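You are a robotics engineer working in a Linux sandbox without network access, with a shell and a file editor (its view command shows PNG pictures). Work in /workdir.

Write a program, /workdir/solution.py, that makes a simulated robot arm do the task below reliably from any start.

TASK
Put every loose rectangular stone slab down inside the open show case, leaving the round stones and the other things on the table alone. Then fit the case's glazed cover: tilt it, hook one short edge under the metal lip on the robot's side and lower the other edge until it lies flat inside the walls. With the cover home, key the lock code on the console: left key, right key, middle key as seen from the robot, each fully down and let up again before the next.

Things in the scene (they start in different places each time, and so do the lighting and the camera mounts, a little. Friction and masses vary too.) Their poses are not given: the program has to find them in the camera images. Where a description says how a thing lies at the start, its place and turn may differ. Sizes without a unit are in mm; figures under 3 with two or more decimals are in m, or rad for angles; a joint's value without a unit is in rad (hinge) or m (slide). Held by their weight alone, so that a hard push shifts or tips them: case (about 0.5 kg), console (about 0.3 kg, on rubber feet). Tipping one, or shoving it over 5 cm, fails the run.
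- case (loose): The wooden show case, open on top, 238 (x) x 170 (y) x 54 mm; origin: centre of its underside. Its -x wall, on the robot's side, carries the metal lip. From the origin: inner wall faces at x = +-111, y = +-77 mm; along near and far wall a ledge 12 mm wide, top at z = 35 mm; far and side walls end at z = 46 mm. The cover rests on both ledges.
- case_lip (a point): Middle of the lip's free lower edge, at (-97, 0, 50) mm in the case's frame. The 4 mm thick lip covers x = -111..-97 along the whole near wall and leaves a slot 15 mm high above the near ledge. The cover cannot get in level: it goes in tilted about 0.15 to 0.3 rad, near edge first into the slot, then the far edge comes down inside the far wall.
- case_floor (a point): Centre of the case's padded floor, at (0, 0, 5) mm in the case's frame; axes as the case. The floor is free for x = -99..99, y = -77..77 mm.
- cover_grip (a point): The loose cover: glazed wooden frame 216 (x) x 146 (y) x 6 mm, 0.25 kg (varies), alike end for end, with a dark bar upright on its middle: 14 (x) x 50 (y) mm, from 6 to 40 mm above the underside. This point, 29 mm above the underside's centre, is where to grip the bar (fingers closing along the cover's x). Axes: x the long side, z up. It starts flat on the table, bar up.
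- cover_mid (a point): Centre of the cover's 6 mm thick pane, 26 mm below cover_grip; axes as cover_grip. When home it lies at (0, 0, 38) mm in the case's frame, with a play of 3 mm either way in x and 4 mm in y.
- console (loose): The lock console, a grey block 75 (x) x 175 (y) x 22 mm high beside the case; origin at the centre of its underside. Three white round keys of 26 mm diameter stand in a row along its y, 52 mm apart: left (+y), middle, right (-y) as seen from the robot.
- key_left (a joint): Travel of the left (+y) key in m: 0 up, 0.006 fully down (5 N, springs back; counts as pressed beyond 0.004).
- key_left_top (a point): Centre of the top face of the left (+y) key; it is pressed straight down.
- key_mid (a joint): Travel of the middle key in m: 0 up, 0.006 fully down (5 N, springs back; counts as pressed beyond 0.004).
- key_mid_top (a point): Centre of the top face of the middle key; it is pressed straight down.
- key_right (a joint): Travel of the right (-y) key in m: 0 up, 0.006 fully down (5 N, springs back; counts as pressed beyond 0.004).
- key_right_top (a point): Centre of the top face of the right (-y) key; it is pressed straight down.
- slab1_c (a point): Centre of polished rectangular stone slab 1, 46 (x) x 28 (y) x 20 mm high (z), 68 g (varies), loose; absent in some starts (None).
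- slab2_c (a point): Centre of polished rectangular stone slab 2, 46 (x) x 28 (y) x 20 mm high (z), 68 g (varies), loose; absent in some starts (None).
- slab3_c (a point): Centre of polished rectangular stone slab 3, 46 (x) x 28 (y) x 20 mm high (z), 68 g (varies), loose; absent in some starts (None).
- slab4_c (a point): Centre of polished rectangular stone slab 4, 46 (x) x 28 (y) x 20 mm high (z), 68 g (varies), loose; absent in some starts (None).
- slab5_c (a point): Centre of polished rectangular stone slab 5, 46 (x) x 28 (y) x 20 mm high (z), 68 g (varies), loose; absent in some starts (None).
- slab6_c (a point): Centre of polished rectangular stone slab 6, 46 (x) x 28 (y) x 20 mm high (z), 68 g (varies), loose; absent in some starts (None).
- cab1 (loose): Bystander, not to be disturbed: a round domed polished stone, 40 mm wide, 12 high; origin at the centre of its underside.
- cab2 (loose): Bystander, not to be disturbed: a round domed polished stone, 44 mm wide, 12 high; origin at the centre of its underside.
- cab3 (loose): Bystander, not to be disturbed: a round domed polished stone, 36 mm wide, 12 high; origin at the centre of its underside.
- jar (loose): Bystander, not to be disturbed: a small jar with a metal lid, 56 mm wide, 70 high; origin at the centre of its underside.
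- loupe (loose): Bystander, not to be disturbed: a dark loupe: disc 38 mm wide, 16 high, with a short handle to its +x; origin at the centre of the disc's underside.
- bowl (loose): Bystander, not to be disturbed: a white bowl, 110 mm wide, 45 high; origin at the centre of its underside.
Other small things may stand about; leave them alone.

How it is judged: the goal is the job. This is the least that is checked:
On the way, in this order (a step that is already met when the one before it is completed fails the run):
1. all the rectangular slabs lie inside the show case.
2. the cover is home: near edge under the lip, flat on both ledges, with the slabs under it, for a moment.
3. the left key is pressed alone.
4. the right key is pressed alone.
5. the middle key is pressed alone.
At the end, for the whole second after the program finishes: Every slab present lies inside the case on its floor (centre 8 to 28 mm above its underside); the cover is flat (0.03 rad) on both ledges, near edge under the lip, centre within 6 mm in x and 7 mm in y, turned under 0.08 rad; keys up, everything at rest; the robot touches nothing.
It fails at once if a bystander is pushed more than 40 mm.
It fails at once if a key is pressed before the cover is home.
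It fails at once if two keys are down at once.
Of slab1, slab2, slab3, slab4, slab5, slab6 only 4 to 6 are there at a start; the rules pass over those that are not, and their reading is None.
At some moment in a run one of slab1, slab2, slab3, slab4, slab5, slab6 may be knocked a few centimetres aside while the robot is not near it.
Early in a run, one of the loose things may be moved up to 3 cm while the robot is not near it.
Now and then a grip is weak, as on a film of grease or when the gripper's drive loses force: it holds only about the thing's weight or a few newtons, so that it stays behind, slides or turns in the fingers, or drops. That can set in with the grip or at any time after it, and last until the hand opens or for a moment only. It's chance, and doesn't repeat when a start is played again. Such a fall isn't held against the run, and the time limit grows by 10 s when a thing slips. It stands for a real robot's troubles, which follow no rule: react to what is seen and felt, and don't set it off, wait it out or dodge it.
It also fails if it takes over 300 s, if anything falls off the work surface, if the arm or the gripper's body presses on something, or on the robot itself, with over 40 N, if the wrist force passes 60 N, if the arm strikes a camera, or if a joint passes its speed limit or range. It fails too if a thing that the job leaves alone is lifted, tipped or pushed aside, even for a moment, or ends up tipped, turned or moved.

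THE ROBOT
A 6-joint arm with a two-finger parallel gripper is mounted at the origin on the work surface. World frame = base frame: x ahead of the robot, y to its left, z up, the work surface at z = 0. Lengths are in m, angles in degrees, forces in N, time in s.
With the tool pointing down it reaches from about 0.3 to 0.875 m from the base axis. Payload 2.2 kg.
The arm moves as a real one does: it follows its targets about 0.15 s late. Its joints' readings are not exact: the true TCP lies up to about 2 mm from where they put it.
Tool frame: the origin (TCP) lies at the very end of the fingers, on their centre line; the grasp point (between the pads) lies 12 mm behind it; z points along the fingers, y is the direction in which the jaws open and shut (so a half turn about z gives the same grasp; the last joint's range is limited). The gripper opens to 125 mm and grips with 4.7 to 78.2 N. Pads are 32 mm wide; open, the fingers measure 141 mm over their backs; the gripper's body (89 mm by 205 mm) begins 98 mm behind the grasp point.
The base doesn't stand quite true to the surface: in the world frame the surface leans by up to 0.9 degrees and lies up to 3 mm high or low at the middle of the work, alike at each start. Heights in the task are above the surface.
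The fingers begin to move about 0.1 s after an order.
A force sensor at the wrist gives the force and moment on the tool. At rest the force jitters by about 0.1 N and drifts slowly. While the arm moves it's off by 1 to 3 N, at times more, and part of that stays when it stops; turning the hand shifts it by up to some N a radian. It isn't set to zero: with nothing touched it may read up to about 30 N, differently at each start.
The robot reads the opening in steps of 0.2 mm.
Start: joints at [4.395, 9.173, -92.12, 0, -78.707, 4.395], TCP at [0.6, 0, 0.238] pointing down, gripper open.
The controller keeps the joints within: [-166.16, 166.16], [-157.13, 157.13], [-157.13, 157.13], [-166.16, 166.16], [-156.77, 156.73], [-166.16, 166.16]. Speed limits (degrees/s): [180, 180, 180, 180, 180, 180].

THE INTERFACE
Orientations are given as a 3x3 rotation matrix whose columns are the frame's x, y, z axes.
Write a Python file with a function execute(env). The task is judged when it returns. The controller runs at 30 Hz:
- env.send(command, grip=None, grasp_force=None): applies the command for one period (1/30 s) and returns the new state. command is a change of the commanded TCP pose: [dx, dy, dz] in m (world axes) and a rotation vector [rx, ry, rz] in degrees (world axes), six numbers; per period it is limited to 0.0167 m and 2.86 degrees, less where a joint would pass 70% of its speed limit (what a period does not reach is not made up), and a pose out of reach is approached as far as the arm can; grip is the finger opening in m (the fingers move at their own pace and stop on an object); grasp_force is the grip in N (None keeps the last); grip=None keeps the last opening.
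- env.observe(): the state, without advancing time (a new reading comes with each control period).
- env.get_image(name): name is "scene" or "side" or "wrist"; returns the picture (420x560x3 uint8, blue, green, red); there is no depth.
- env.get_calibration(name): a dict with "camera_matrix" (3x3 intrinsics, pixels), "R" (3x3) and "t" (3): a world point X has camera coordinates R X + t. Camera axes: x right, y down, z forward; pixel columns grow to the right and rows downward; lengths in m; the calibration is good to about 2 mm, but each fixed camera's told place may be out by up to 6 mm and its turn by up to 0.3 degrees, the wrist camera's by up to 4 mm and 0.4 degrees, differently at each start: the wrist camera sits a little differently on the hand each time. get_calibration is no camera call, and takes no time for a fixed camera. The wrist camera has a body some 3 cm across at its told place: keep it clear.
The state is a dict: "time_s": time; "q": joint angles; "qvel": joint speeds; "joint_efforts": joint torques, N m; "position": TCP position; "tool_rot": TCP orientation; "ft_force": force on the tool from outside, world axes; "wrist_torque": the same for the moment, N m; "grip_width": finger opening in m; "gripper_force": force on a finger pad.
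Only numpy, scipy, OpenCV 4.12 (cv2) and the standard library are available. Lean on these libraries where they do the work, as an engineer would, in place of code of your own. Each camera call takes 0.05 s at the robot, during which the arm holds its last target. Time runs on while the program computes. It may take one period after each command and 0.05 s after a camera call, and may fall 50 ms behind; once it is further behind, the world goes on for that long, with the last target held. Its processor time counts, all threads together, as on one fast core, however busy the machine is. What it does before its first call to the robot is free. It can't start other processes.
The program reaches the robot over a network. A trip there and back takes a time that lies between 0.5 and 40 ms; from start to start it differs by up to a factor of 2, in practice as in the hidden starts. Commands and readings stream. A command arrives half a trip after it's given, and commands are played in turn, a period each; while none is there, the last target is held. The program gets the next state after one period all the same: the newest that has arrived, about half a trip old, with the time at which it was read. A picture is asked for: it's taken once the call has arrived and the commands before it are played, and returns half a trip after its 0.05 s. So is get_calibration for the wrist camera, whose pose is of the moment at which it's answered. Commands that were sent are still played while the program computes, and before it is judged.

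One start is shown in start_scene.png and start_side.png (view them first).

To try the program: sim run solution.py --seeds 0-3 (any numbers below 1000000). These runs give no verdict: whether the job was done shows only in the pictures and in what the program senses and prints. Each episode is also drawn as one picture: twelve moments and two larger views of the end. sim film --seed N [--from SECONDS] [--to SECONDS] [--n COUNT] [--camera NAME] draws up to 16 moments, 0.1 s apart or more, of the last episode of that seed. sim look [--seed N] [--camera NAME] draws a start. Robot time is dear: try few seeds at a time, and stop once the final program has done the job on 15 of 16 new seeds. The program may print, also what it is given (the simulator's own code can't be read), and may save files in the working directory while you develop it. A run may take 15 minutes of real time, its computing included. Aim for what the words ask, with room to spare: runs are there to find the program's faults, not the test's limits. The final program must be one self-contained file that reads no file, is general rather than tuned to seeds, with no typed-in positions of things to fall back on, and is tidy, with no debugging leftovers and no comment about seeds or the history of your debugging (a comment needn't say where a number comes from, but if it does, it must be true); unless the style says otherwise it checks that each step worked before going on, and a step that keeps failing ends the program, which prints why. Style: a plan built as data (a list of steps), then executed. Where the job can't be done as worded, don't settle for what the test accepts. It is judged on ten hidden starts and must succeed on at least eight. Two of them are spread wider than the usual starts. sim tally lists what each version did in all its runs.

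View /workdir/start_scene.png

View /workdir/start_side.png

```bash
cd /workdir; ls -la; sim --help; sim run --help; sim look --help; sim film --help; nproc; python3 -V
```

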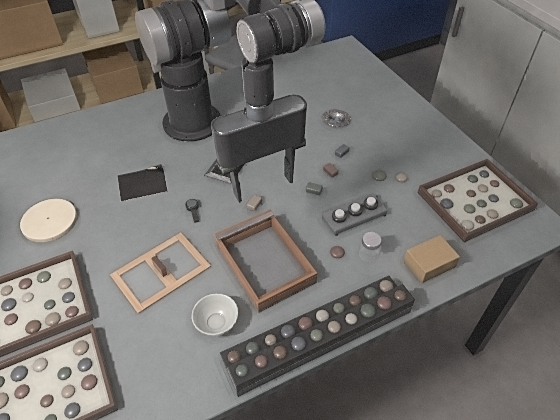

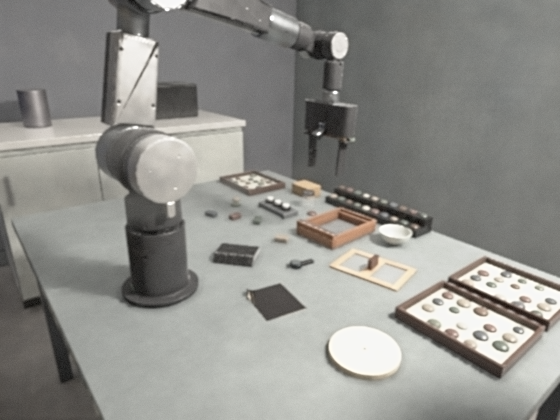

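```text
total 664
drwxr-xr-x  3 agent agent   4096 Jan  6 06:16 .
drwxr-xr-x 23 root  root    4096 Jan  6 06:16 ..
drwxr-xr-x  2 agent agent   4096 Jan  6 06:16 pics
-rw-r--r--  1 agent agent 353701 Jan  1  1970 start_scene.png
-rw-r--r--  1 agent agent 310778 Jan  1  1970 start_side.png
usage: sim [-h] {run,look,film,tally} ...

positional arguments:
  {run,look,film,tally}

options:
  -h, --help            show this help message and exit
usage: sim run [-h] [--seeds SEEDS] [--film] program

positional arguments:
  program

options:
  -h, --help     show this help message and exit
  --seeds SEEDS
  --film
usage: sim look [-h] [--seed SEED] [--camera CAMERA]

options:
  -h, --help       show this help message and exit
  --seed SEED
  --camera CAMERA
usage: sim film [-h] [--seed SEED] [--from START] [--to STOP] [--n N]
                [--camera CAMERA]

options:
  -h, --help       show this help message and exit
  --seed SEED
  --from START
  --to STOP
  --n N
  --camera CAMERA
4
Python 3.13.15
```

```bash
cd /workdir; for s in 0 1 2 3 4 5; do sim look --seed $s --camera scene; done; sim look --seed 0 --camera wrist; ls pics; python3 -c "import cv2,scipy,numpy;print(cv2.__version__,scipy.__version__,numpy.__version__)"; pip list 2>/dev/null
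```

```text
picture: /workdir/pics/look_1.png
picture: /workdir/pics/look_2.png
picture: /workdir/pics/look_3.png
picture: /workdir/pics/look_4.png
picture: /workdir/pics/look_5.png
picture: /workdir/pics/look_6.png
picture: /workdir/pics/look_7.png
look_1.png
look_2.png
look_3.png
look_4.png
look_5.png
look_6.png
look_7.png
4.12.0 1.16.1 2.3.5
```

```bash
cd /workdir; python3 -c "
import cv2,numpy as np
I=[cv2.imread(f'pics/look_{i}.png') for i in range(1,8)]
print([i.shape for i in I])
cv2.imwrite('m.png',np.vstack([np.hstack(I[0:3]),np.hstack(I[3:6])]))
"
```

View /workdir/m.png

View /workdir/pics/look_7.png

```text
[(420, 560, 3), (420, 560, 3), (420, 560, 3), (420, 560, 3), (420, 560, 3), (420, 560, 3), (420, 560, 3)]
```

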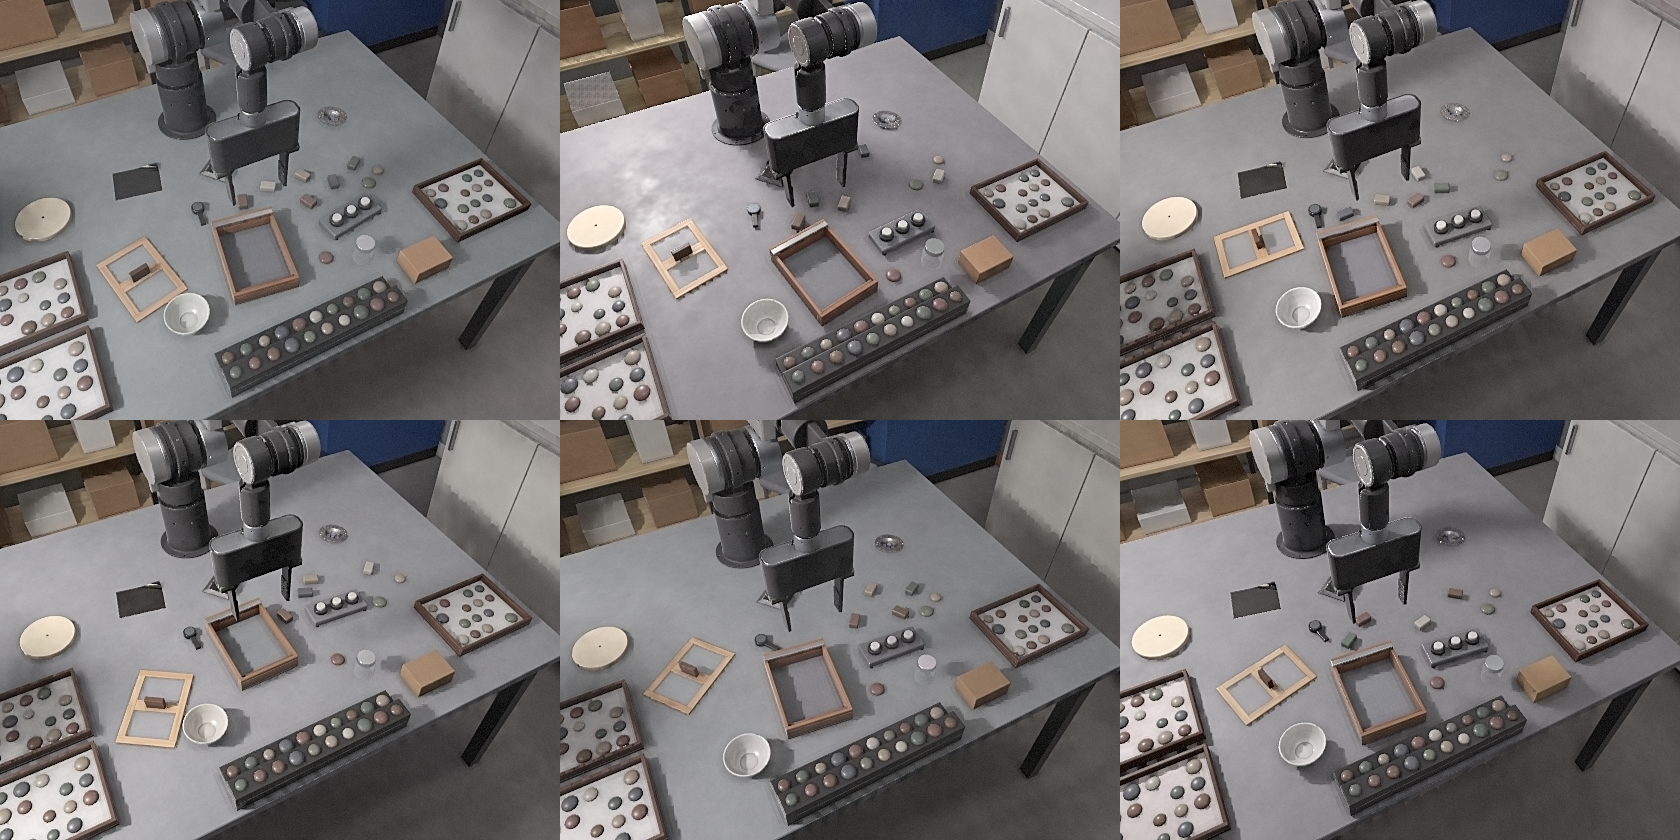

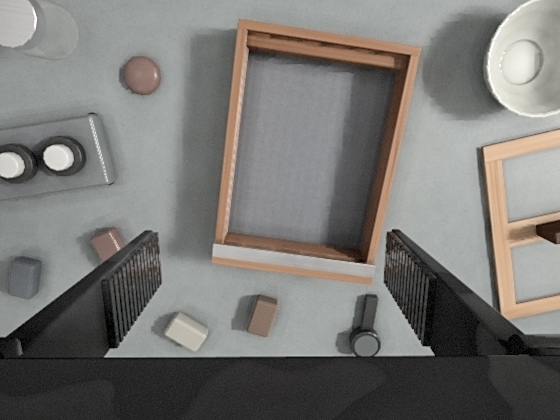

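```bash
cd /workdir; mkdir -p d; cat > probe.py <<'E'
import numpy as np, cv2, pickle, time, os
from scipy.spatial.transform import Rotation as Rot
np.set_printoptions(precision=4,suppress=True,linewidth=150)
def execute(env):
    s=env.observe(); print(s)
    for n in ('scene','side','wrist'):
        c=env.get_calibration(n); R=np.array(c['R']);t=np.array(c['t']); print(n,c,-R.T@t)
    Rt=np.array(s['tool_rot']); print('cam in tool',Rt.T@(-R.T@t-s['position']),Rt.T@R.T)
    P=np.array(s['position']);R0=Rt.copy()
    out=[]
    def go(p):
        nonlocal P
        p=np.array(p);n=int(np.linalg.norm(p-P)/0.008)+8
        u=np.linspace(0,1,n+1);u=u*u*(3-2*u)
        for d in np.diff(u): s=env.send(list((p-P)*d)+[0,0,0])
        P=p
        for i in range(12): s=env.send([0]*6)
        print(p,s['position']-p,s['q'],s['ft_force'],s['time_s'])
        return s
    for p in [(0.6,0,.238),(0.55,-.28,.30),(0.4,-.2,.3),(0.38,0,.3),(0.38,.2,.3),(0.55,.25,.3),(0.55,0,.3),(0.4,.15,.15),(0.4,.3,.15)]:
        s=go(p)
        out.append(dict(s=s,img=env.get_image('wrist'),cal=env.get_calibration('wrist'),scene=env.get_image('scene'),scal=env.get_calibration('scene')))
    k=len(os.listdir('/workdir/d'))
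    pickle.dump(out,open(f'/workdir/d/p{k}.pkl','wb'))
E
time sim run probe.py --seeds 0; ls d
```

```text
seed 0: ran (16.18 s, 0.18 s of it while the program computed)
  peaks (forces smoothed over 0.04 s; joint_speed as a share of its limit): {'wrist_N': 1.8, 'joint_speed': 0.21}
  printed:
    {'time_s': 0.0, 'q': array([  4.3972,   9.525 , -92.6891,   0.1338, -78.6896,   4.3919]), 'qvel': array([ 0.0131,  0.3541, -0.7511,  0.0653, -0.2086, -0.0057]), 'joint_efforts': array([  0.0602, -39.4985,  29.9748,  -1.7961,  -0.136 ,   0.0076]), 'position': array([0.5944, 0.0005, 0.2294]), 'tool_rot': array([[ 0.9999, -0.0004, -0.0159],
           [-0.0004, -1.    ,  0.0011],
           [-0.0159, -0.0011, -0.9999]]), 'ft_force': array([  3.7797,   7.3101, -12.2474]), 'wrist_torque': array([ 0.1344, -0.105 , -0.0202]), 'gripper_force': 0.0, 'grip_width': 0.12509499999999998}
    scene {'camera_matrix': array([[496.7874,   0.    , 282.5487],
           [  0.    , 496.7874, 203.664 ],
           [  0.    ,   0.    ,   1.    ]]), 'R': array([[ 0.4531,  0.8915, -0.0011],
           [ 0.6741, -0.3434, -0.654 ],
           [-0.5833,  0.2956, -0.7565]]), 't': array([-0.3293, -0.2732,  1.7114])} [ 1.3317 -0.3061  1.1157]
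    side {'camera_matrix': array([[404.6984,   0.    , 290.0179],
           [  0.    , 404.6984, 208.4304],
           [  0.    ,   0.    ,   1.    ]]), 'R': array([[ 0.7731, -0.6342,  0.007 ],
           [-0.2216, -0.2804, -0.934 ],
           [ 0.5943,  0.7206, -0.3573]]), 't': array([-0.3556,  0.1997,  1.0915])} [-0.3295 -0.956   0.579 ]
    wrist {'camera_matrix': array([[386.6725,   0.    , 281.1869],
           [  0.    , 386.6725, 205.8112],
           [  0.    ,   0.    ,   1.    ]]), 'R': array([[-0.001 , -1.    , -0.0015],
           [-0.9677,  0.0005,  0.2521],
           [-0.2521,  0.0017, -0.9677]]), 't': array([-0.0054,  0.5427,  0.5884])} [ 0.6735 -0.0068  0.4325]
    cam in tool [ 0.0759  0.007  -0.2043] [[-0.0006 -0.9716 -0.2367]
     [ 1.     -0.0004 -0.0006]
     [ 0.0005 -0.2367  0.9716]]
    [0.6   0.    0.238] [ 0.0052 -0.0003  0.0084] [  4.3179   9.7382 -90.6332   0.0124 -79.6855   4.309 ] [  3.4324   7.1682 -12.7612] 0.7167
    [ 0.55 -0.28  0.3 ] [0.0057 0.0001 0.0091] [-22.4756  11.0118 -82.5452  -0.0383 -86.4491 -22.5479] [  3.6013   7.2265 -12.7184] 2.95
    [ 0.4 -0.2  0.3] [ 0.0061 -0.0011  0.0096] [ -20.5194  -13.3516 -106.4796   -0.0002  -86.7828  -20.4858] [  3.7973   7.2123 -12.6889] 4.5
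    [0.38 0.   0.3 ] [ 0.0055 -0.0006  0.0093] [   6.7105  -23.6055 -114.3475    0.0455  -89.2098    6.7521] [  3.5613   7.2838 -12.6835] 6.175
    [0.38 0.2  0.3 ] [ 0.0054 -0.0013  0.0089] [  33.3617  -16.1348 -108.8094   -0.0078  -87.367    33.4195] [  3.7343   7.2911 -12.5921] 7.8583
    [0.55 0.25 0.3 ] [ 0.0052 -0.0003  0.0081] [ 28.5519   9.1689 -84.7246  -0.0093 -86.1799  28.5182] [  3.3515   7.3046 -12.5744] 9.4417
    [0.55 0.   0.3 ] [0.0057 0.     0.0098] [  4.7542   1.4804 -92.774   -0.0113 -85.6819   4.6999] [  3.2227   7.1435 -12.6723] 11.325
    [0.4  0.15 0.15] [ 0.0062 -0.0006  0.0096] [  26.2569  -11.8551 -121.3895    0.0307  -70.4072   26.3231] [  3.7075   7.2209 -12.6447] 13.2417
    [0.4  0.3  0.15] [ 0.0057 -0.0012  0.0091] [  41.6113   -1.1325 -111.685    -0.0107  -69.4398   41.6604] [  3.5291   7.2207 -12.7353] 14.6917
seed 0 drawn, picture: /workdir/pics/film_1_0.png
1 run
p0.pkl

real	0m53.058s
user	0m0.026s
sys	0m0.005s
```

```bash
cd /workdir; python3 -c "
import cv2,numpy as np,pickle
np.set_printoptions(precision=4,suppress=True,linewidth=150)
D=pickle.load(open('d/p0.pkl','rb'))
I=[d['img'] for d in D]
cv2.imwrite('m.png',np.vstack([np.hstack(I[0:3]),np.hstack(I[3:6]),np.hstack(I[6:9])]))
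for d in D:
  s=d['s'];R=d['cal']['R'];t=d['cal']['t'];Rt=s['tool_rot']
  print(s['position'],Rt.T@(-R.T@t-s['position']),(Rt.T@R.T).ravel(),Rt[:,2])
"
```

View /workdir/m.png

View /workdir/pics/film_1_0.png

```text
[ 0.6052 -0.0003  0.2464] [ 0.0762  0.0072 -0.205 ] [-0.0006 -0.9718 -0.2357  1.     -0.0005 -0.0005  0.0004 -0.2357  0.9718] [-0.001   0.0001 -1.    ]
[ 0.5557 -0.2799  0.3091] [ 0.0761  0.0069 -0.2046] [-0.0004 -0.9717 -0.2361  1.     -0.0002 -0.001   0.0009 -0.2361  0.9717] [-0.0004 -0.0006 -1.    ]
[ 0.4061 -0.2011  0.3096] [ 0.0759  0.0068 -0.2042] [-0.0003 -0.9715 -0.237   1.     -0.0001 -0.0008  0.0008 -0.237   0.9715] [ 0.0015 -0.0005 -1.    ]
[ 0.3855 -0.0006  0.3093] [ 0.076   0.007  -0.2046] [-0.0008 -0.9717 -0.2363  1.     -0.0006 -0.0006  0.0005 -0.2363  0.9717] [ 0.0007  0.0009 -1.    ]
[0.3854 0.1987 0.3089] [ 0.0761  0.007  -0.2048] [-0.0007 -0.9718 -0.2359  1.     -0.0005 -0.0009  0.0008 -0.2359  0.9718] [-0.0005 -0.0005 -1.    ]
[0.5552 0.2497 0.3081] [ 0.076   0.0072 -0.2051] [-0.0007 -0.9718 -0.2356  1.     -0.0005 -0.001   0.0008 -0.2356  0.9718] [-0.001  -0.0008 -1.    ]
[0.5557 0.     0.3098] [ 0.076   0.007  -0.2042] [-0.0003 -0.9715 -0.2369  1.     -0.0002 -0.0005  0.0005 -0.2369  0.9715] [ 0.0011 -0.0001 -1.    ]
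[0.4062 0.1494 0.1596] [ 0.0758  0.007  -0.2043] [-0.0004 -0.9716 -0.2366  1.     -0.0003 -0.0004  0.0004 -0.2366  0.9716] [ 0.0007  0.0009 -1.    ]
[0.4057 0.2988 0.1591] [ 0.0761  0.007  -0.2047] [-0.0007 -0.9717 -0.236   1.     -0.0005 -0.0008  0.0007 -0.236   0.9717] [ 0.0002 -0.     -1.    ]
```

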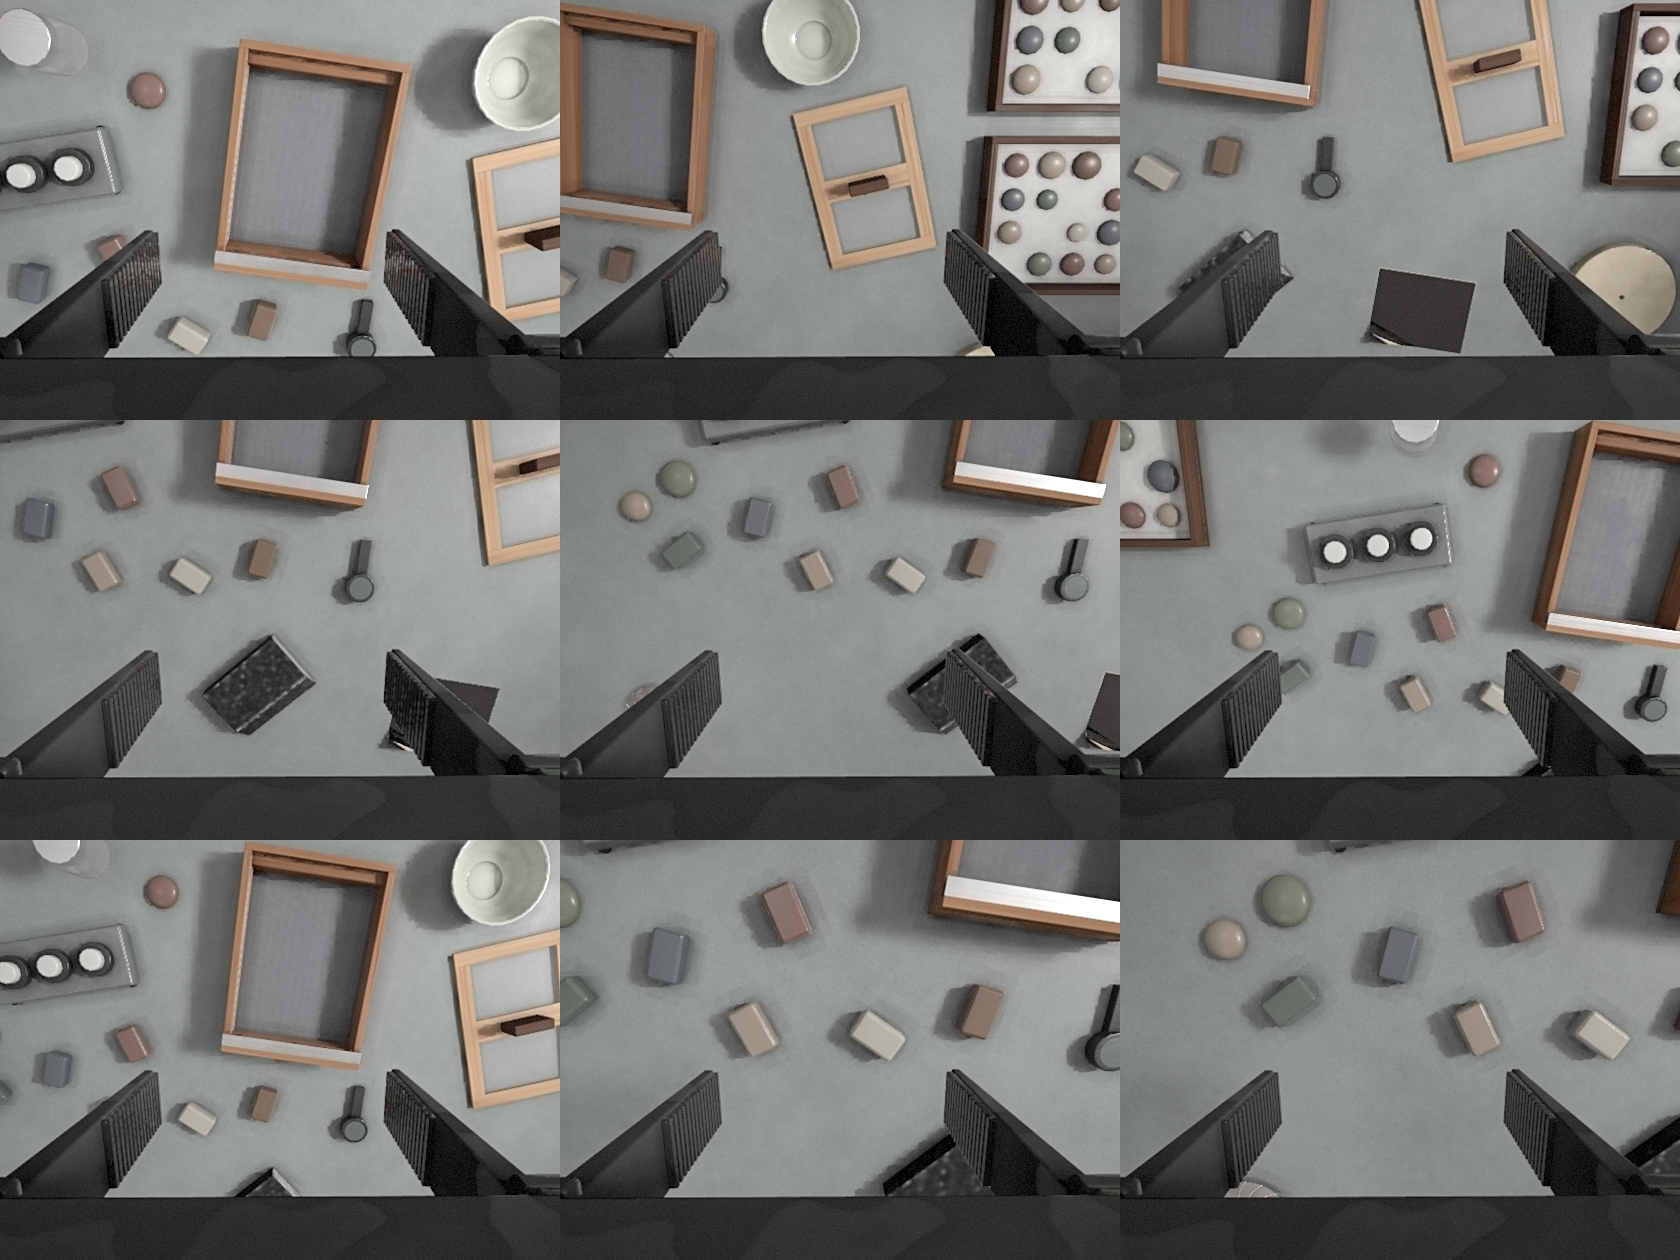

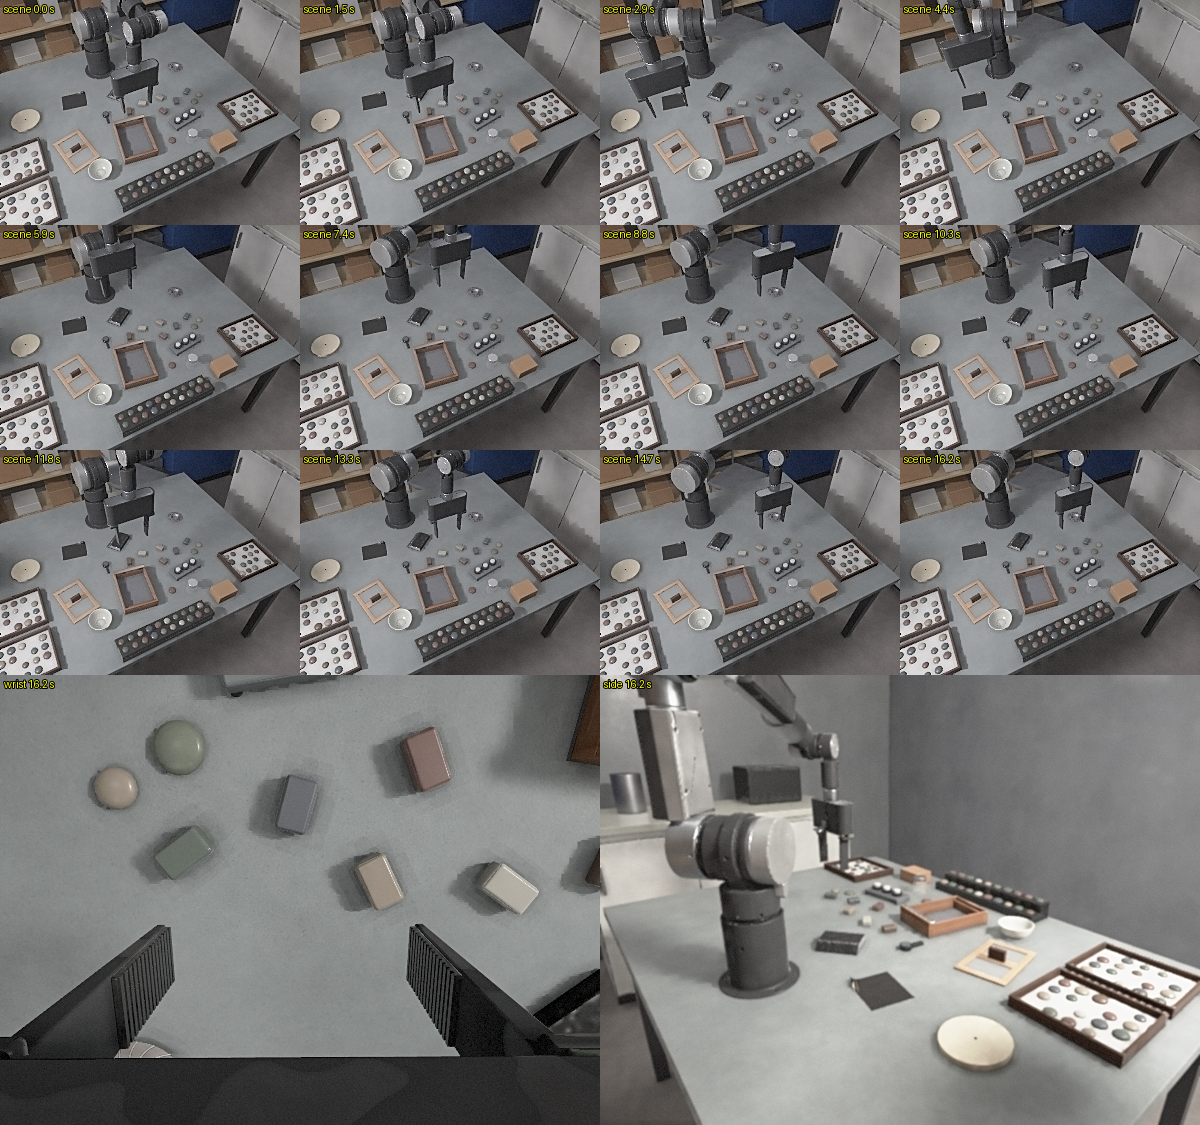

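```bash
cd /workdir; python3 -c "
import cv2,numpy as np,pickle
D=pickle.load(open('d/p0.pkl','rb'))
def z(i,x,y,w,h,k): return cv2.resize(D[i]['img'][y:y+h,x:x+w],None,fx=k,fy=k,interpolation=cv2.INTER_CUBIC)
cv2.imwrite('m.png',np.vstack([np.hstack([z(0,200,25,225,275,4),z(1,215,40,180,220,5)]),np.hstack([z(5,170,70,180,120,5),z(8,70,20,225,150,4)])]))
"
```

View /workdir/m.png

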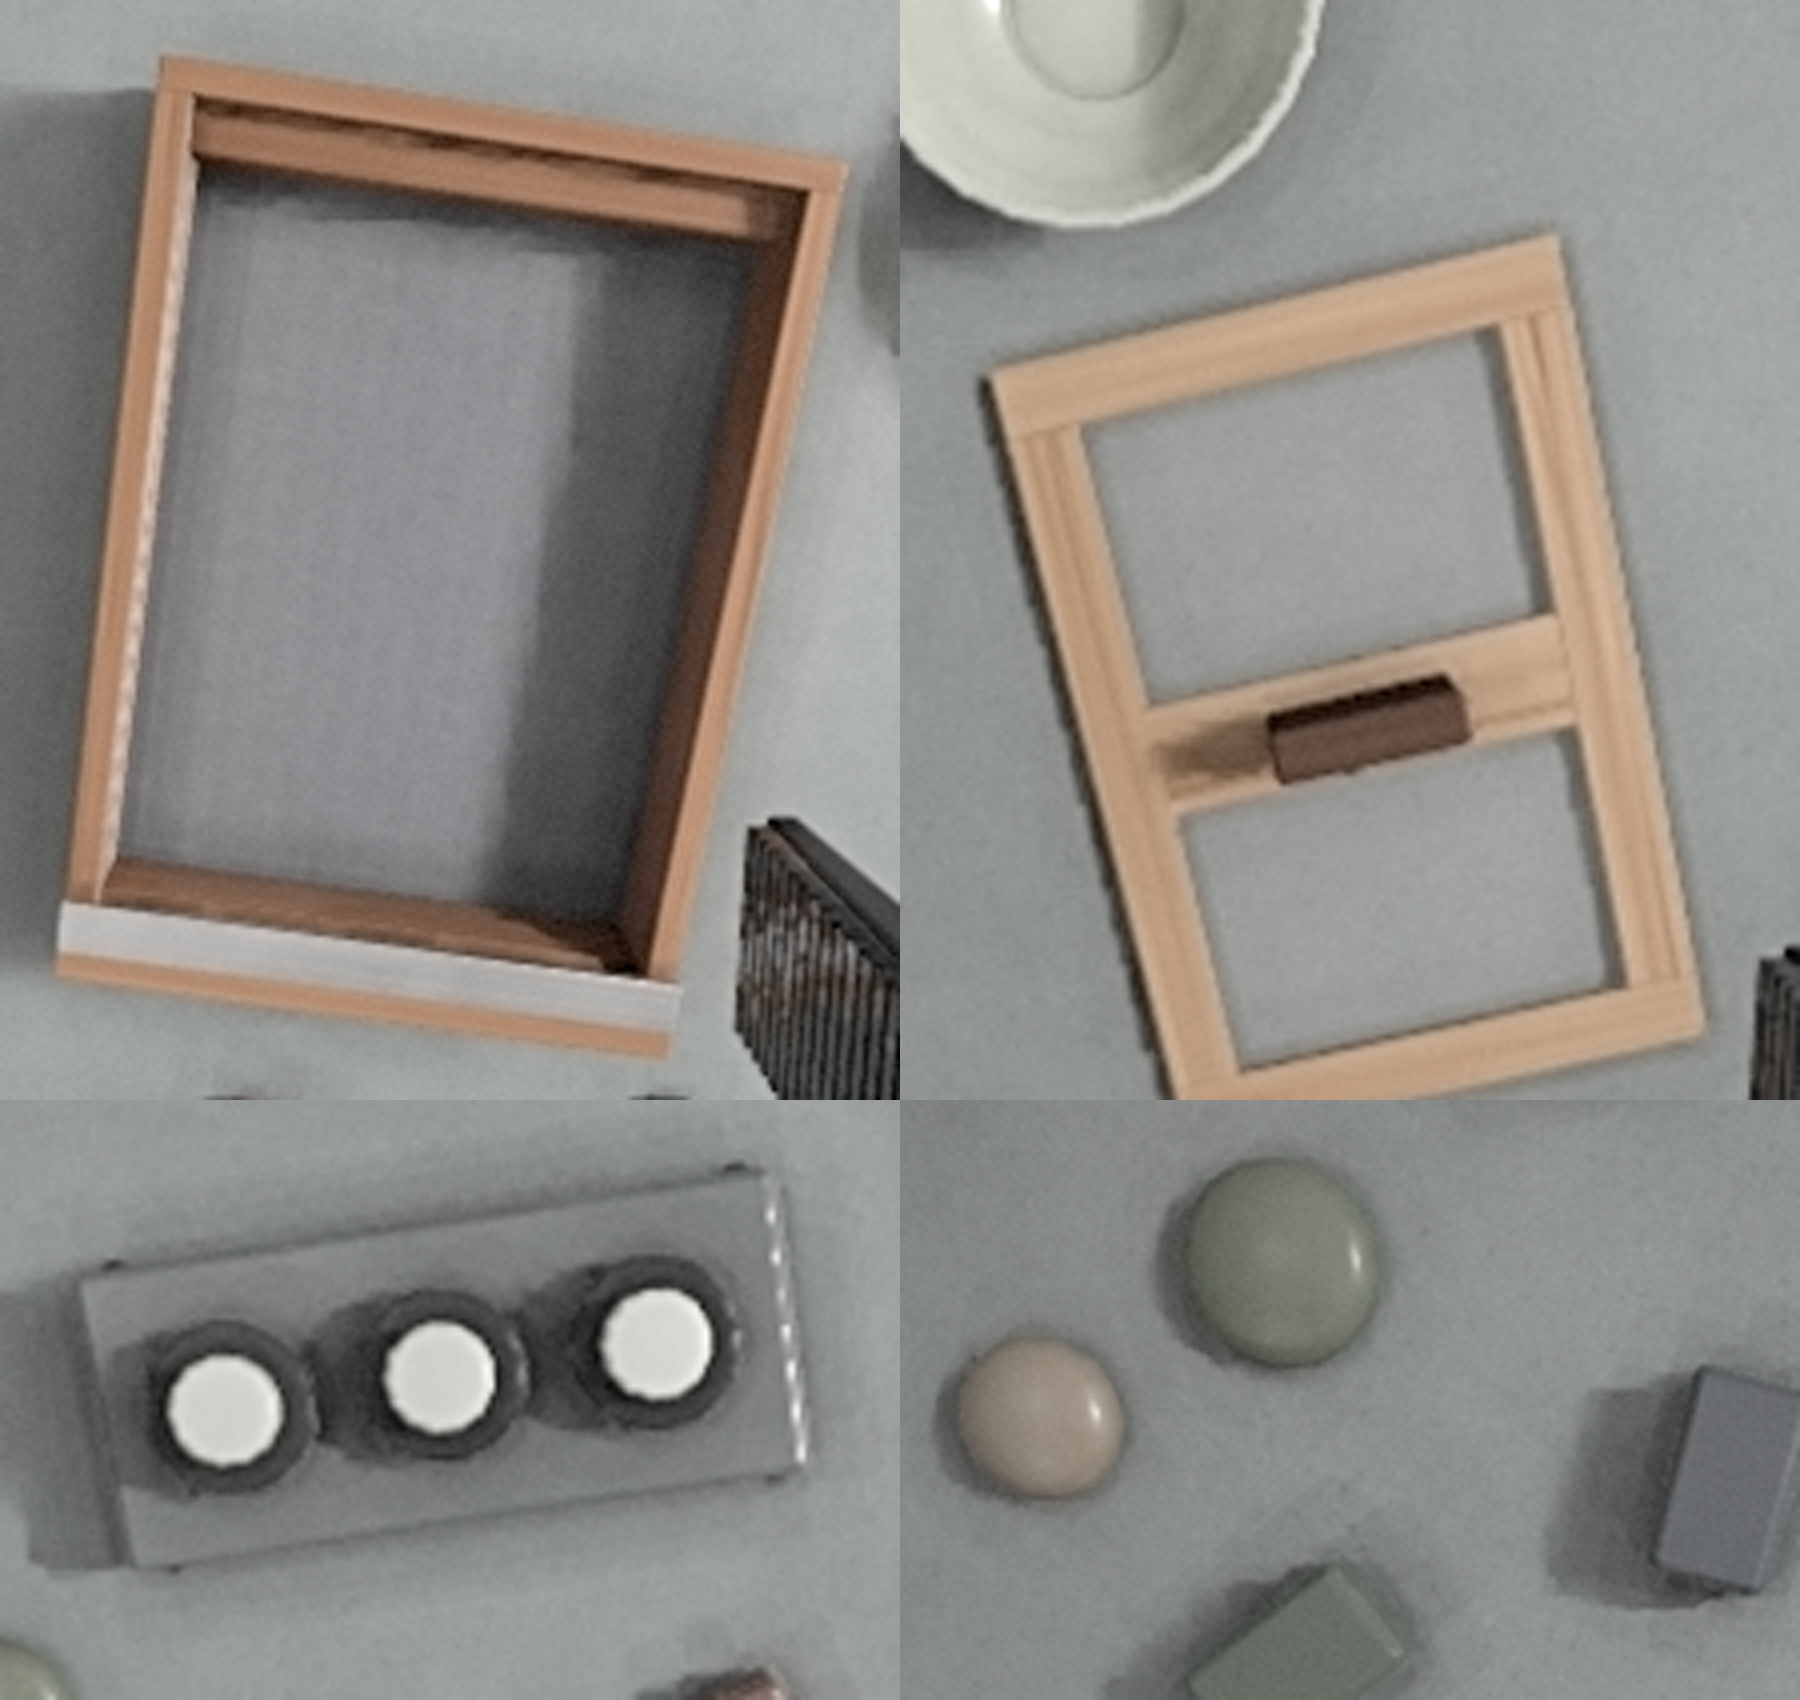

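```bash
cd /workdir; cat > probe.py <<'E'
import numpy as np, cv2, pickle, time, os
from scipy.spatial.transform import Rotation as Rot
np.set_printoptions(precision=4,suppress=True,linewidth=150)
def down(yaw,tx=0,ty=0): return Rot.from_euler('z',yaw,degrees=True)*Rot.from_euler('xy',[tx,ty],degrees=True)*Rot.from_matrix(np.diag([1.,-1,-1]))
def execute(env):
    S=[env.send([0]*6) for i in range(40)]
    print([ (round(s['time_s'],2),s['position']) for s in S[::4]])
    P=np.mean([s['position'] for s in S[-10:]],0);R=Rot.from_matrix([s['tool_rot'] for s in S[-10:]]).mean()
    out=[];log=[]
    def go(p,r,v=.3):
        nonlocal P,R
        p=np.array(p);rv=(r*R.inv()).as_rotvec(degrees=True)
        n=int(max(np.linalg.norm(p-P)/v,np.linalg.norm(rv)/70)*1.875*30)+6
        u=np.linspace(0,1,n+1);u=u**3*(10-15*u+6*u*u)
        for d in np.diff(u): s=env.send(list((p-P)*d)+list(rv*d)); log.append(s)
        P=p;R=r
        for i in range(12): s=env.send([0]*6); log.append(s)
        print(p,(s['position']-p)*1000,(Rot.from_matrix(s['tool_rot'])*r.inv()).as_rotvec(degrees=True),s['q'][5],s['ft_force'],s['time_s'])
        return s
    for p,r in [((0.56,0,.28),down(0)),((0.56,-.26,.30),down(0)),((0.40,-.15,.3),down(0)),((0.38,0.08,.25),down(0)),((0.38,.28,.25),down(0)),((0.56,.25,.28),down(0)),
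        ((0.62,-.06,.2),down(90)),((0.62,-.06,.2),down(90,20,0)),((0.62,-.06,.2),down(90,-20,0)),((0.62,.02,.2),down(-90)),((0.62,.02,.2),down(-90,20,0)),((0.58,0,.2),down(0)),((0.42,.1,.12),down(0)),((0.42,.25,.12),down(0))]:
        s=go(p,r)
        out.append(dict(s=s,img=env.get_image('wrist'),cal=env.get_calibration('wrist'),scene=env.get_image('scene'),scal=env.get_calibration('scene')))
    k=len(os.listdir('/workdir/d'))
    if k==1:
      env.send([0]*6,grip=0.0,grasp_force=20)
      w=[env.send([0]*6) for i in range(45)]; print([(round(s['grip_width'],4),round(s['gripper_force'],1)) for s in w])
      out.append(dict(s=s,img=env.get_image('wrist'),cal=env.get_calibration('wrist')))
      go((0.42,-.25,.12),down(0))
      s=go((0.42,-.25,.015),down(0)); f0=s['ft_force'];z=.015
      for i in range(100):
        s=env.send([0,0,-.0004,0,0,0]);z-=.0004
        print(round(z,4),s['position'],s['ft_force']-f0)
        if s['ft_force'][2]-f0[2]>6: break
      for i in range(10):
        s=env.send([0]*6);print(round(z,4),s['position'],s['ft_force']-f0)
    pickle.dump(out,open(f'/workdir/d/p{k}.pkl','wb'))
    pickle.dump(log,open(f'/workdir/log.pkl','wb'))
E
time sim run probe.py --seeds 1; ls d
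```

```text
seed 1: ran (42.94 s, 0.18 s of it while the program computed)
  peaks (forces smoothed over 0.04 s; joint_speed as a share of its limit): {'wrist_N': 19.14, 'joint_speed': 0.48}
  printed:
    [(0.03, array([0.5942, 0.0005, 0.2291])), (0.16, array([0.5944, 0.0005, 0.2294])), (0.29, array([0.5941, 0.0005, 0.229 ])), (0.42, array([0.5941, 0.0005, 0.2291])), (0.56, array([0.5943, 0.0005, 0.2293])), (0.69, array([0.5942, 0.0005, 0.2291])), (0.82, array([0.5941, 0.0005, 0.2291])), (0.96, array([0.5943, 0.0005, 0.2292])), (1.09, array([0.5942, 0.0005, 0.2292])), (1.23, array([0.5942, 0.0005, 0.2291]))]
    [0.56 0.   0.28] [ 5.5553 -0.5685  8.2375] [-0.0639 -0.8517  0.0182] 4.693738590944921 [ 1.2865 -6.8414 -3.2061] 2.2917
    [ 0.56 -0.26  0.3 ] [5.9316 0.1408 9.4224] [-0.0531 -0.947   0.0797] -20.711687784222917 [ 0.7547 -7.1411 -3.6896] 4.675
    [ 0.4  -0.15  0.3 ] [ 6.0449 -0.6611  9.2885] [-0.0525 -0.9474  0.004 ] -14.44945286128909 [ 0.8733 -7.0781 -3.5398] 6.6583
    [0.38 0.08 0.25] [ 5.8743 -0.9075  9.4155] [-0.0677 -0.9461 -0.0281] 18.723032511799243 [ 0.8147 -6.991  -3.3447] 8.9
    [0.38 0.28 0.25] [ 5.9547 -0.9557  9.4312] [-0.0619 -0.9515 -0.0218] 42.1043125395416 [ 1.1399 -6.998  -3.4528] 10.9083
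    [0.56 0.25 0.28] [ 5.425  -0.1347  9.2591] [-0.0625 -0.937   0.0703] 28.407713759381977 [ 0.8912 -6.767  -3.2588] 12.8167
    [ 0.62 -0.06  0.2 ] [ 5.7339 -0.1455  9.3634] [ 0.9443 -0.0529  0.0541] -92.17510605346322 [ 1.7323 -0.6001 -3.5811] 16.0
    [ 0.62 -0.06  0.2 ] [ 5.836  -0.5915  8.7214] [ 0.9296 -0.0851 -0.3235] -91.45372372235663 [ 2.9345 -0.5918 -5.2843] 17.3167
    [ 0.62 -0.06  0.2 ] [ 6.0235 -0.3656 10.2944] [ 0.8564 -0.0836  0.3681] -93.67147284457846 [ 0.1543 -0.9667 -2.5856] 19.1583
    [0.62 0.02 0.2 ] [ 5.8197 -0.452   9.3255] [-0.9425  0.0573  0.0269] 96.78372629877113 [-5.4162 -5.819  -3.4438] 24.7333
    [0.62 0.02 0.2 ] [ 6.2058 -0.837  10.0259] [-0.8697  0.0609 -0.3574] 100.74341368501042 [-6.2987 -6.0669 -4.8211] 26.0417
    [0.58 0.   0.2 ] [ 5.8436 -0.4382  9.3248] [-0.0547 -0.9519  0.0236] 4.554645090029651 [ 1.0336 -6.9395 -3.5464] 29.2583
    [0.42 0.1  0.12] [ 6.1685 -0.789   9.4116] [-0.0699 -0.9487 -0.0119] 19.65860642906798 [ 0.9801 -7.0916 -3.3174] 31.3
    [0.42 0.25 0.12] [ 6.0377 -1.0703  9.4055] [-0.06   -0.9555 -0.0349] 36.443448935844756 [ 0.728  -6.9104 -3.2707] 33.0083
    [(0.1251, 0.0), (0.1251, 0.0), (0.1247, 0.0), (0.1206, 0.0), (0.1139, 0.0), (0.106, 0.0), (0.0973, 0.0), (0.0885, 0.0), (0.0794, 0.0), (0.0703, 0.0), (0.0611, 0.0), (0.052, 0.0), (0.0427, 0.0), (0.0335, 0.0), (0.0244, 0.0), (0.0152, 0.0), (0.0077, 0.0), (0.0037, 0.0), (0.0018, 0.0), (0.001, 0.0), (0.0004, 0.0), (0.0004, 0.0), (0.0004, 0.0), (0.0004, 0.0), (0.0004, 0.0), (0.0004, 0.0), (0.0004, 0.0), (0.0004, 0.0), (0.0004, 0.0), (0.0004, 0.0), (0.0004, 0.0), (0.0004, 0.0), (0.0004, 0.0), (0.0004, 0.0), (0.0004, 0.0), (0.0004, 0.0), (0.0004, 0.0), (0.0004, 0.0), (0.0004, 0.0), (0.0004, 0.0), (0.0004, 0.0), (0.0004, 0.0), (0.0004, 0.0), (0.0004, 0.0), (0.0004, 0.0)]
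    [ 0.42 -0.25  0.12] [ 5.854  -0.2367  9.3481] [-0.0543 -0.9433  0.0487] -25.59579497685326 [ 1.2237 -6.9965 -3.3334] 38.5167
    [ 0.42  -0.25   0.015] [ 6.4172 -0.7494 10.0941] [-0.0987 -1.0102  0.0365] -25.697934498463933 [ 0.7733 -6.8889 -3.2295] 39.75
    0.0146 [ 0.4264 -0.2507  0.025 ] [-0.0763 -0.0367  0.0055]
    0.0142 [ 0.4263 -0.2507  0.025 ] [-0.1995  0.0139 -0.0174]
    0.0138 [ 0.4263 -0.2507  0.0249] [-0.0346  0.0344 -0.0332]
    0.0134 [ 0.4264 -0.2507  0.0248] [-0.0819 -0.2619 -0.0073]
    0.013 [ 0.4264 -0.2507  0.0245] [ 0.0232 -0.3142  0.1473]
    0.0126 [ 0.4263 -0.2507  0.0242] [ 0.2125 -0.4901 -0.0836]
    0.0122 [ 0.4262 -0.2506  0.0237] [-0.0576 -0.3652 -0.3644]
    0.0118 [ 0.4261 -0.2506  0.0233] [ 0.0156 -0.2885 -0.7003]
    0.0114 [ 0.426  -0.2505  0.0228] [ 0.0336 -0.5198 -0.1341]
    0.011 [ 0.4259 -0.2505  0.0223] [-0.3242 -0.4711 -0.3406]
    0.0106 [ 0.4258 -0.2505  0.0219] [-0.5025  0.1495 -0.0178]
    0.0102 [ 0.4258 -0.2505  0.0215] [-0.1164  0.2237 -0.2057]
    0.0098 [ 0.4258 -0.2505  0.0211] [ 0.0376  0.0903 -0.532 ]
    0.0094 [ 0.4258 -0.2504  0.0207] [ 0.1529  0.3884 -0.1305]
    0.009 [ 0.4258 -0.2504  0.0203] [0.3877 0.4607 0.365 ]
    0.0086 [ 0.4258 -0.2505  0.0199] [0.2244 0.1769 0.0795]
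    0.0082 [ 0.4258 -0.2505  0.0195] [ 0.1201 -0.1216  0.1568]
    0.0078 [ 0.4258 -0.2505  0.019 ] [ 0.0407 -0.3945  0.1388]
    0.0074 [ 0.4258 -0.2505  0.0186] [ 0.0424 -0.088   0.3178]
    0.007 [ 0.4258 -0.2505  0.0182] [ 0.2035 -0.0231  0.1411]
    0.0066 [ 0.4258 -0.2505  0.0178] [-0.0822 -0.0892 -0.1906]
    0.0062 [ 0.4258 -0.2505  0.0174] [ 0.0864 -0.0677 -0.21  ]
    0.0058 [ 0.4258 -0.2505  0.0171] [ 0.1027  0.0036 -0.3815]
    0.0054 [ 0.4258 -0.2505  0.0167] [-0.0245 -0.2253 -0.229 ]
    0.005 [ 0.4258 -0.2505  0.0163] [ 0.3426 -0.2567 -0.3812]
    0.0046 [ 0.4258 -0.2505  0.0159] [ 0.2605 -0.2224 -0.3327]
    0.0042 [ 0.4258 -0.2505  0.0155] [-0.0727 -0.3385 -0.2974]
    0.0038 [ 0.4258 -0.2506  0.0151] [ 0.1183 -0.3711 -0.199 ]
    0.0034 [ 0.4258 -0.2505  0.0147] [ 0.2774 -0.1005 -0.2705]
    0.003 [ 0.4258 -0.2505  0.0143] [ 0.1352 -0.0484 -0.2155]
    0.0026 [ 0.4258 -0.2506  0.0139] [0.1243 0.2602 0.1772]
    0.0022 [ 0.4258 -0.2506  0.0135] [ 0.1971 -0.0056  0.1107]
    0.0018 [ 0.4258 -0.2506  0.0131] [-0.1069 -0.1294 -0.1577]
    0.0014 [ 0.4258 -0.2506  0.0127] [-0.1994  0.1975  0.2415]
    0.001 [ 0.4258 -0.2505  0.0123] [0.2607 0.1328 0.044 ]
    0.0006 [ 0.4258 -0.2505  0.0119] [ 0.0297 -0.4904  0.2242]
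    0.0002 [ 0.4257 -0.2505  0.0115] [ 0.1942 -0.0562  0.34  ]
    -0.0002 [ 0.4258 -0.2505  0.0111] [0.0635 0.259  0.1135]
    -0.0006 [ 0.4257 -0.2506  0.0107] [0.2634 0.3296 0.1479]
    -0.001 [ 0.4258 -0.2506  0.0104] [-0.2923  0.4438  4.4038]
    -0.0014 [ 0.4258 -0.2506  0.0105] [-0.892   1.0532  6.1304]
    -0.0014 [ 0.4258 -0.2506  0.0104] [-1.8984  1.591   9.9044]
    -0.0014 [ 0.4258 -0.2506  0.0103] [-2.2875  2.2431 12.631 ]
    -0.0014 [ 0.4258 -0.2506  0.0103] [-2.7727  2.5487 14.8573]
    -0.0014 [ 0.4258 -0.2506  0.0102] [-3.2314  3.0112 16.789 ]
    -0.0014 [ 0.4258 -0.2507  0.0102] [-3.3099  3.1792 17.8284]
    -0.0014 [ 0.4258 -0.2507  0.0102] [-3.6294  3.1847 18.1889]
    -0.0014 [ 0.4259 -0.2507  0.0102] [-3.6463  3.4682 18.7536]
    -0.0014 [ 0.4259 -0.2507  0.0102] [-3.9246  3.2321 18.7662]
    -0.0014 [ 0.4258 -0.2506  0.0102] [-3.9791  3.3096 18.6988]
    -0.0014 [ 0.4258 -0.2506  0.0102] [-3.842   3.2827 18.8586]
seed 1 drawn, picture: /workdir/pics/film_2_1.png
1 run
p0.pkl
p1.pkl

real	1m47.455s
user	0m0.037s
sys	0m0.021s
```

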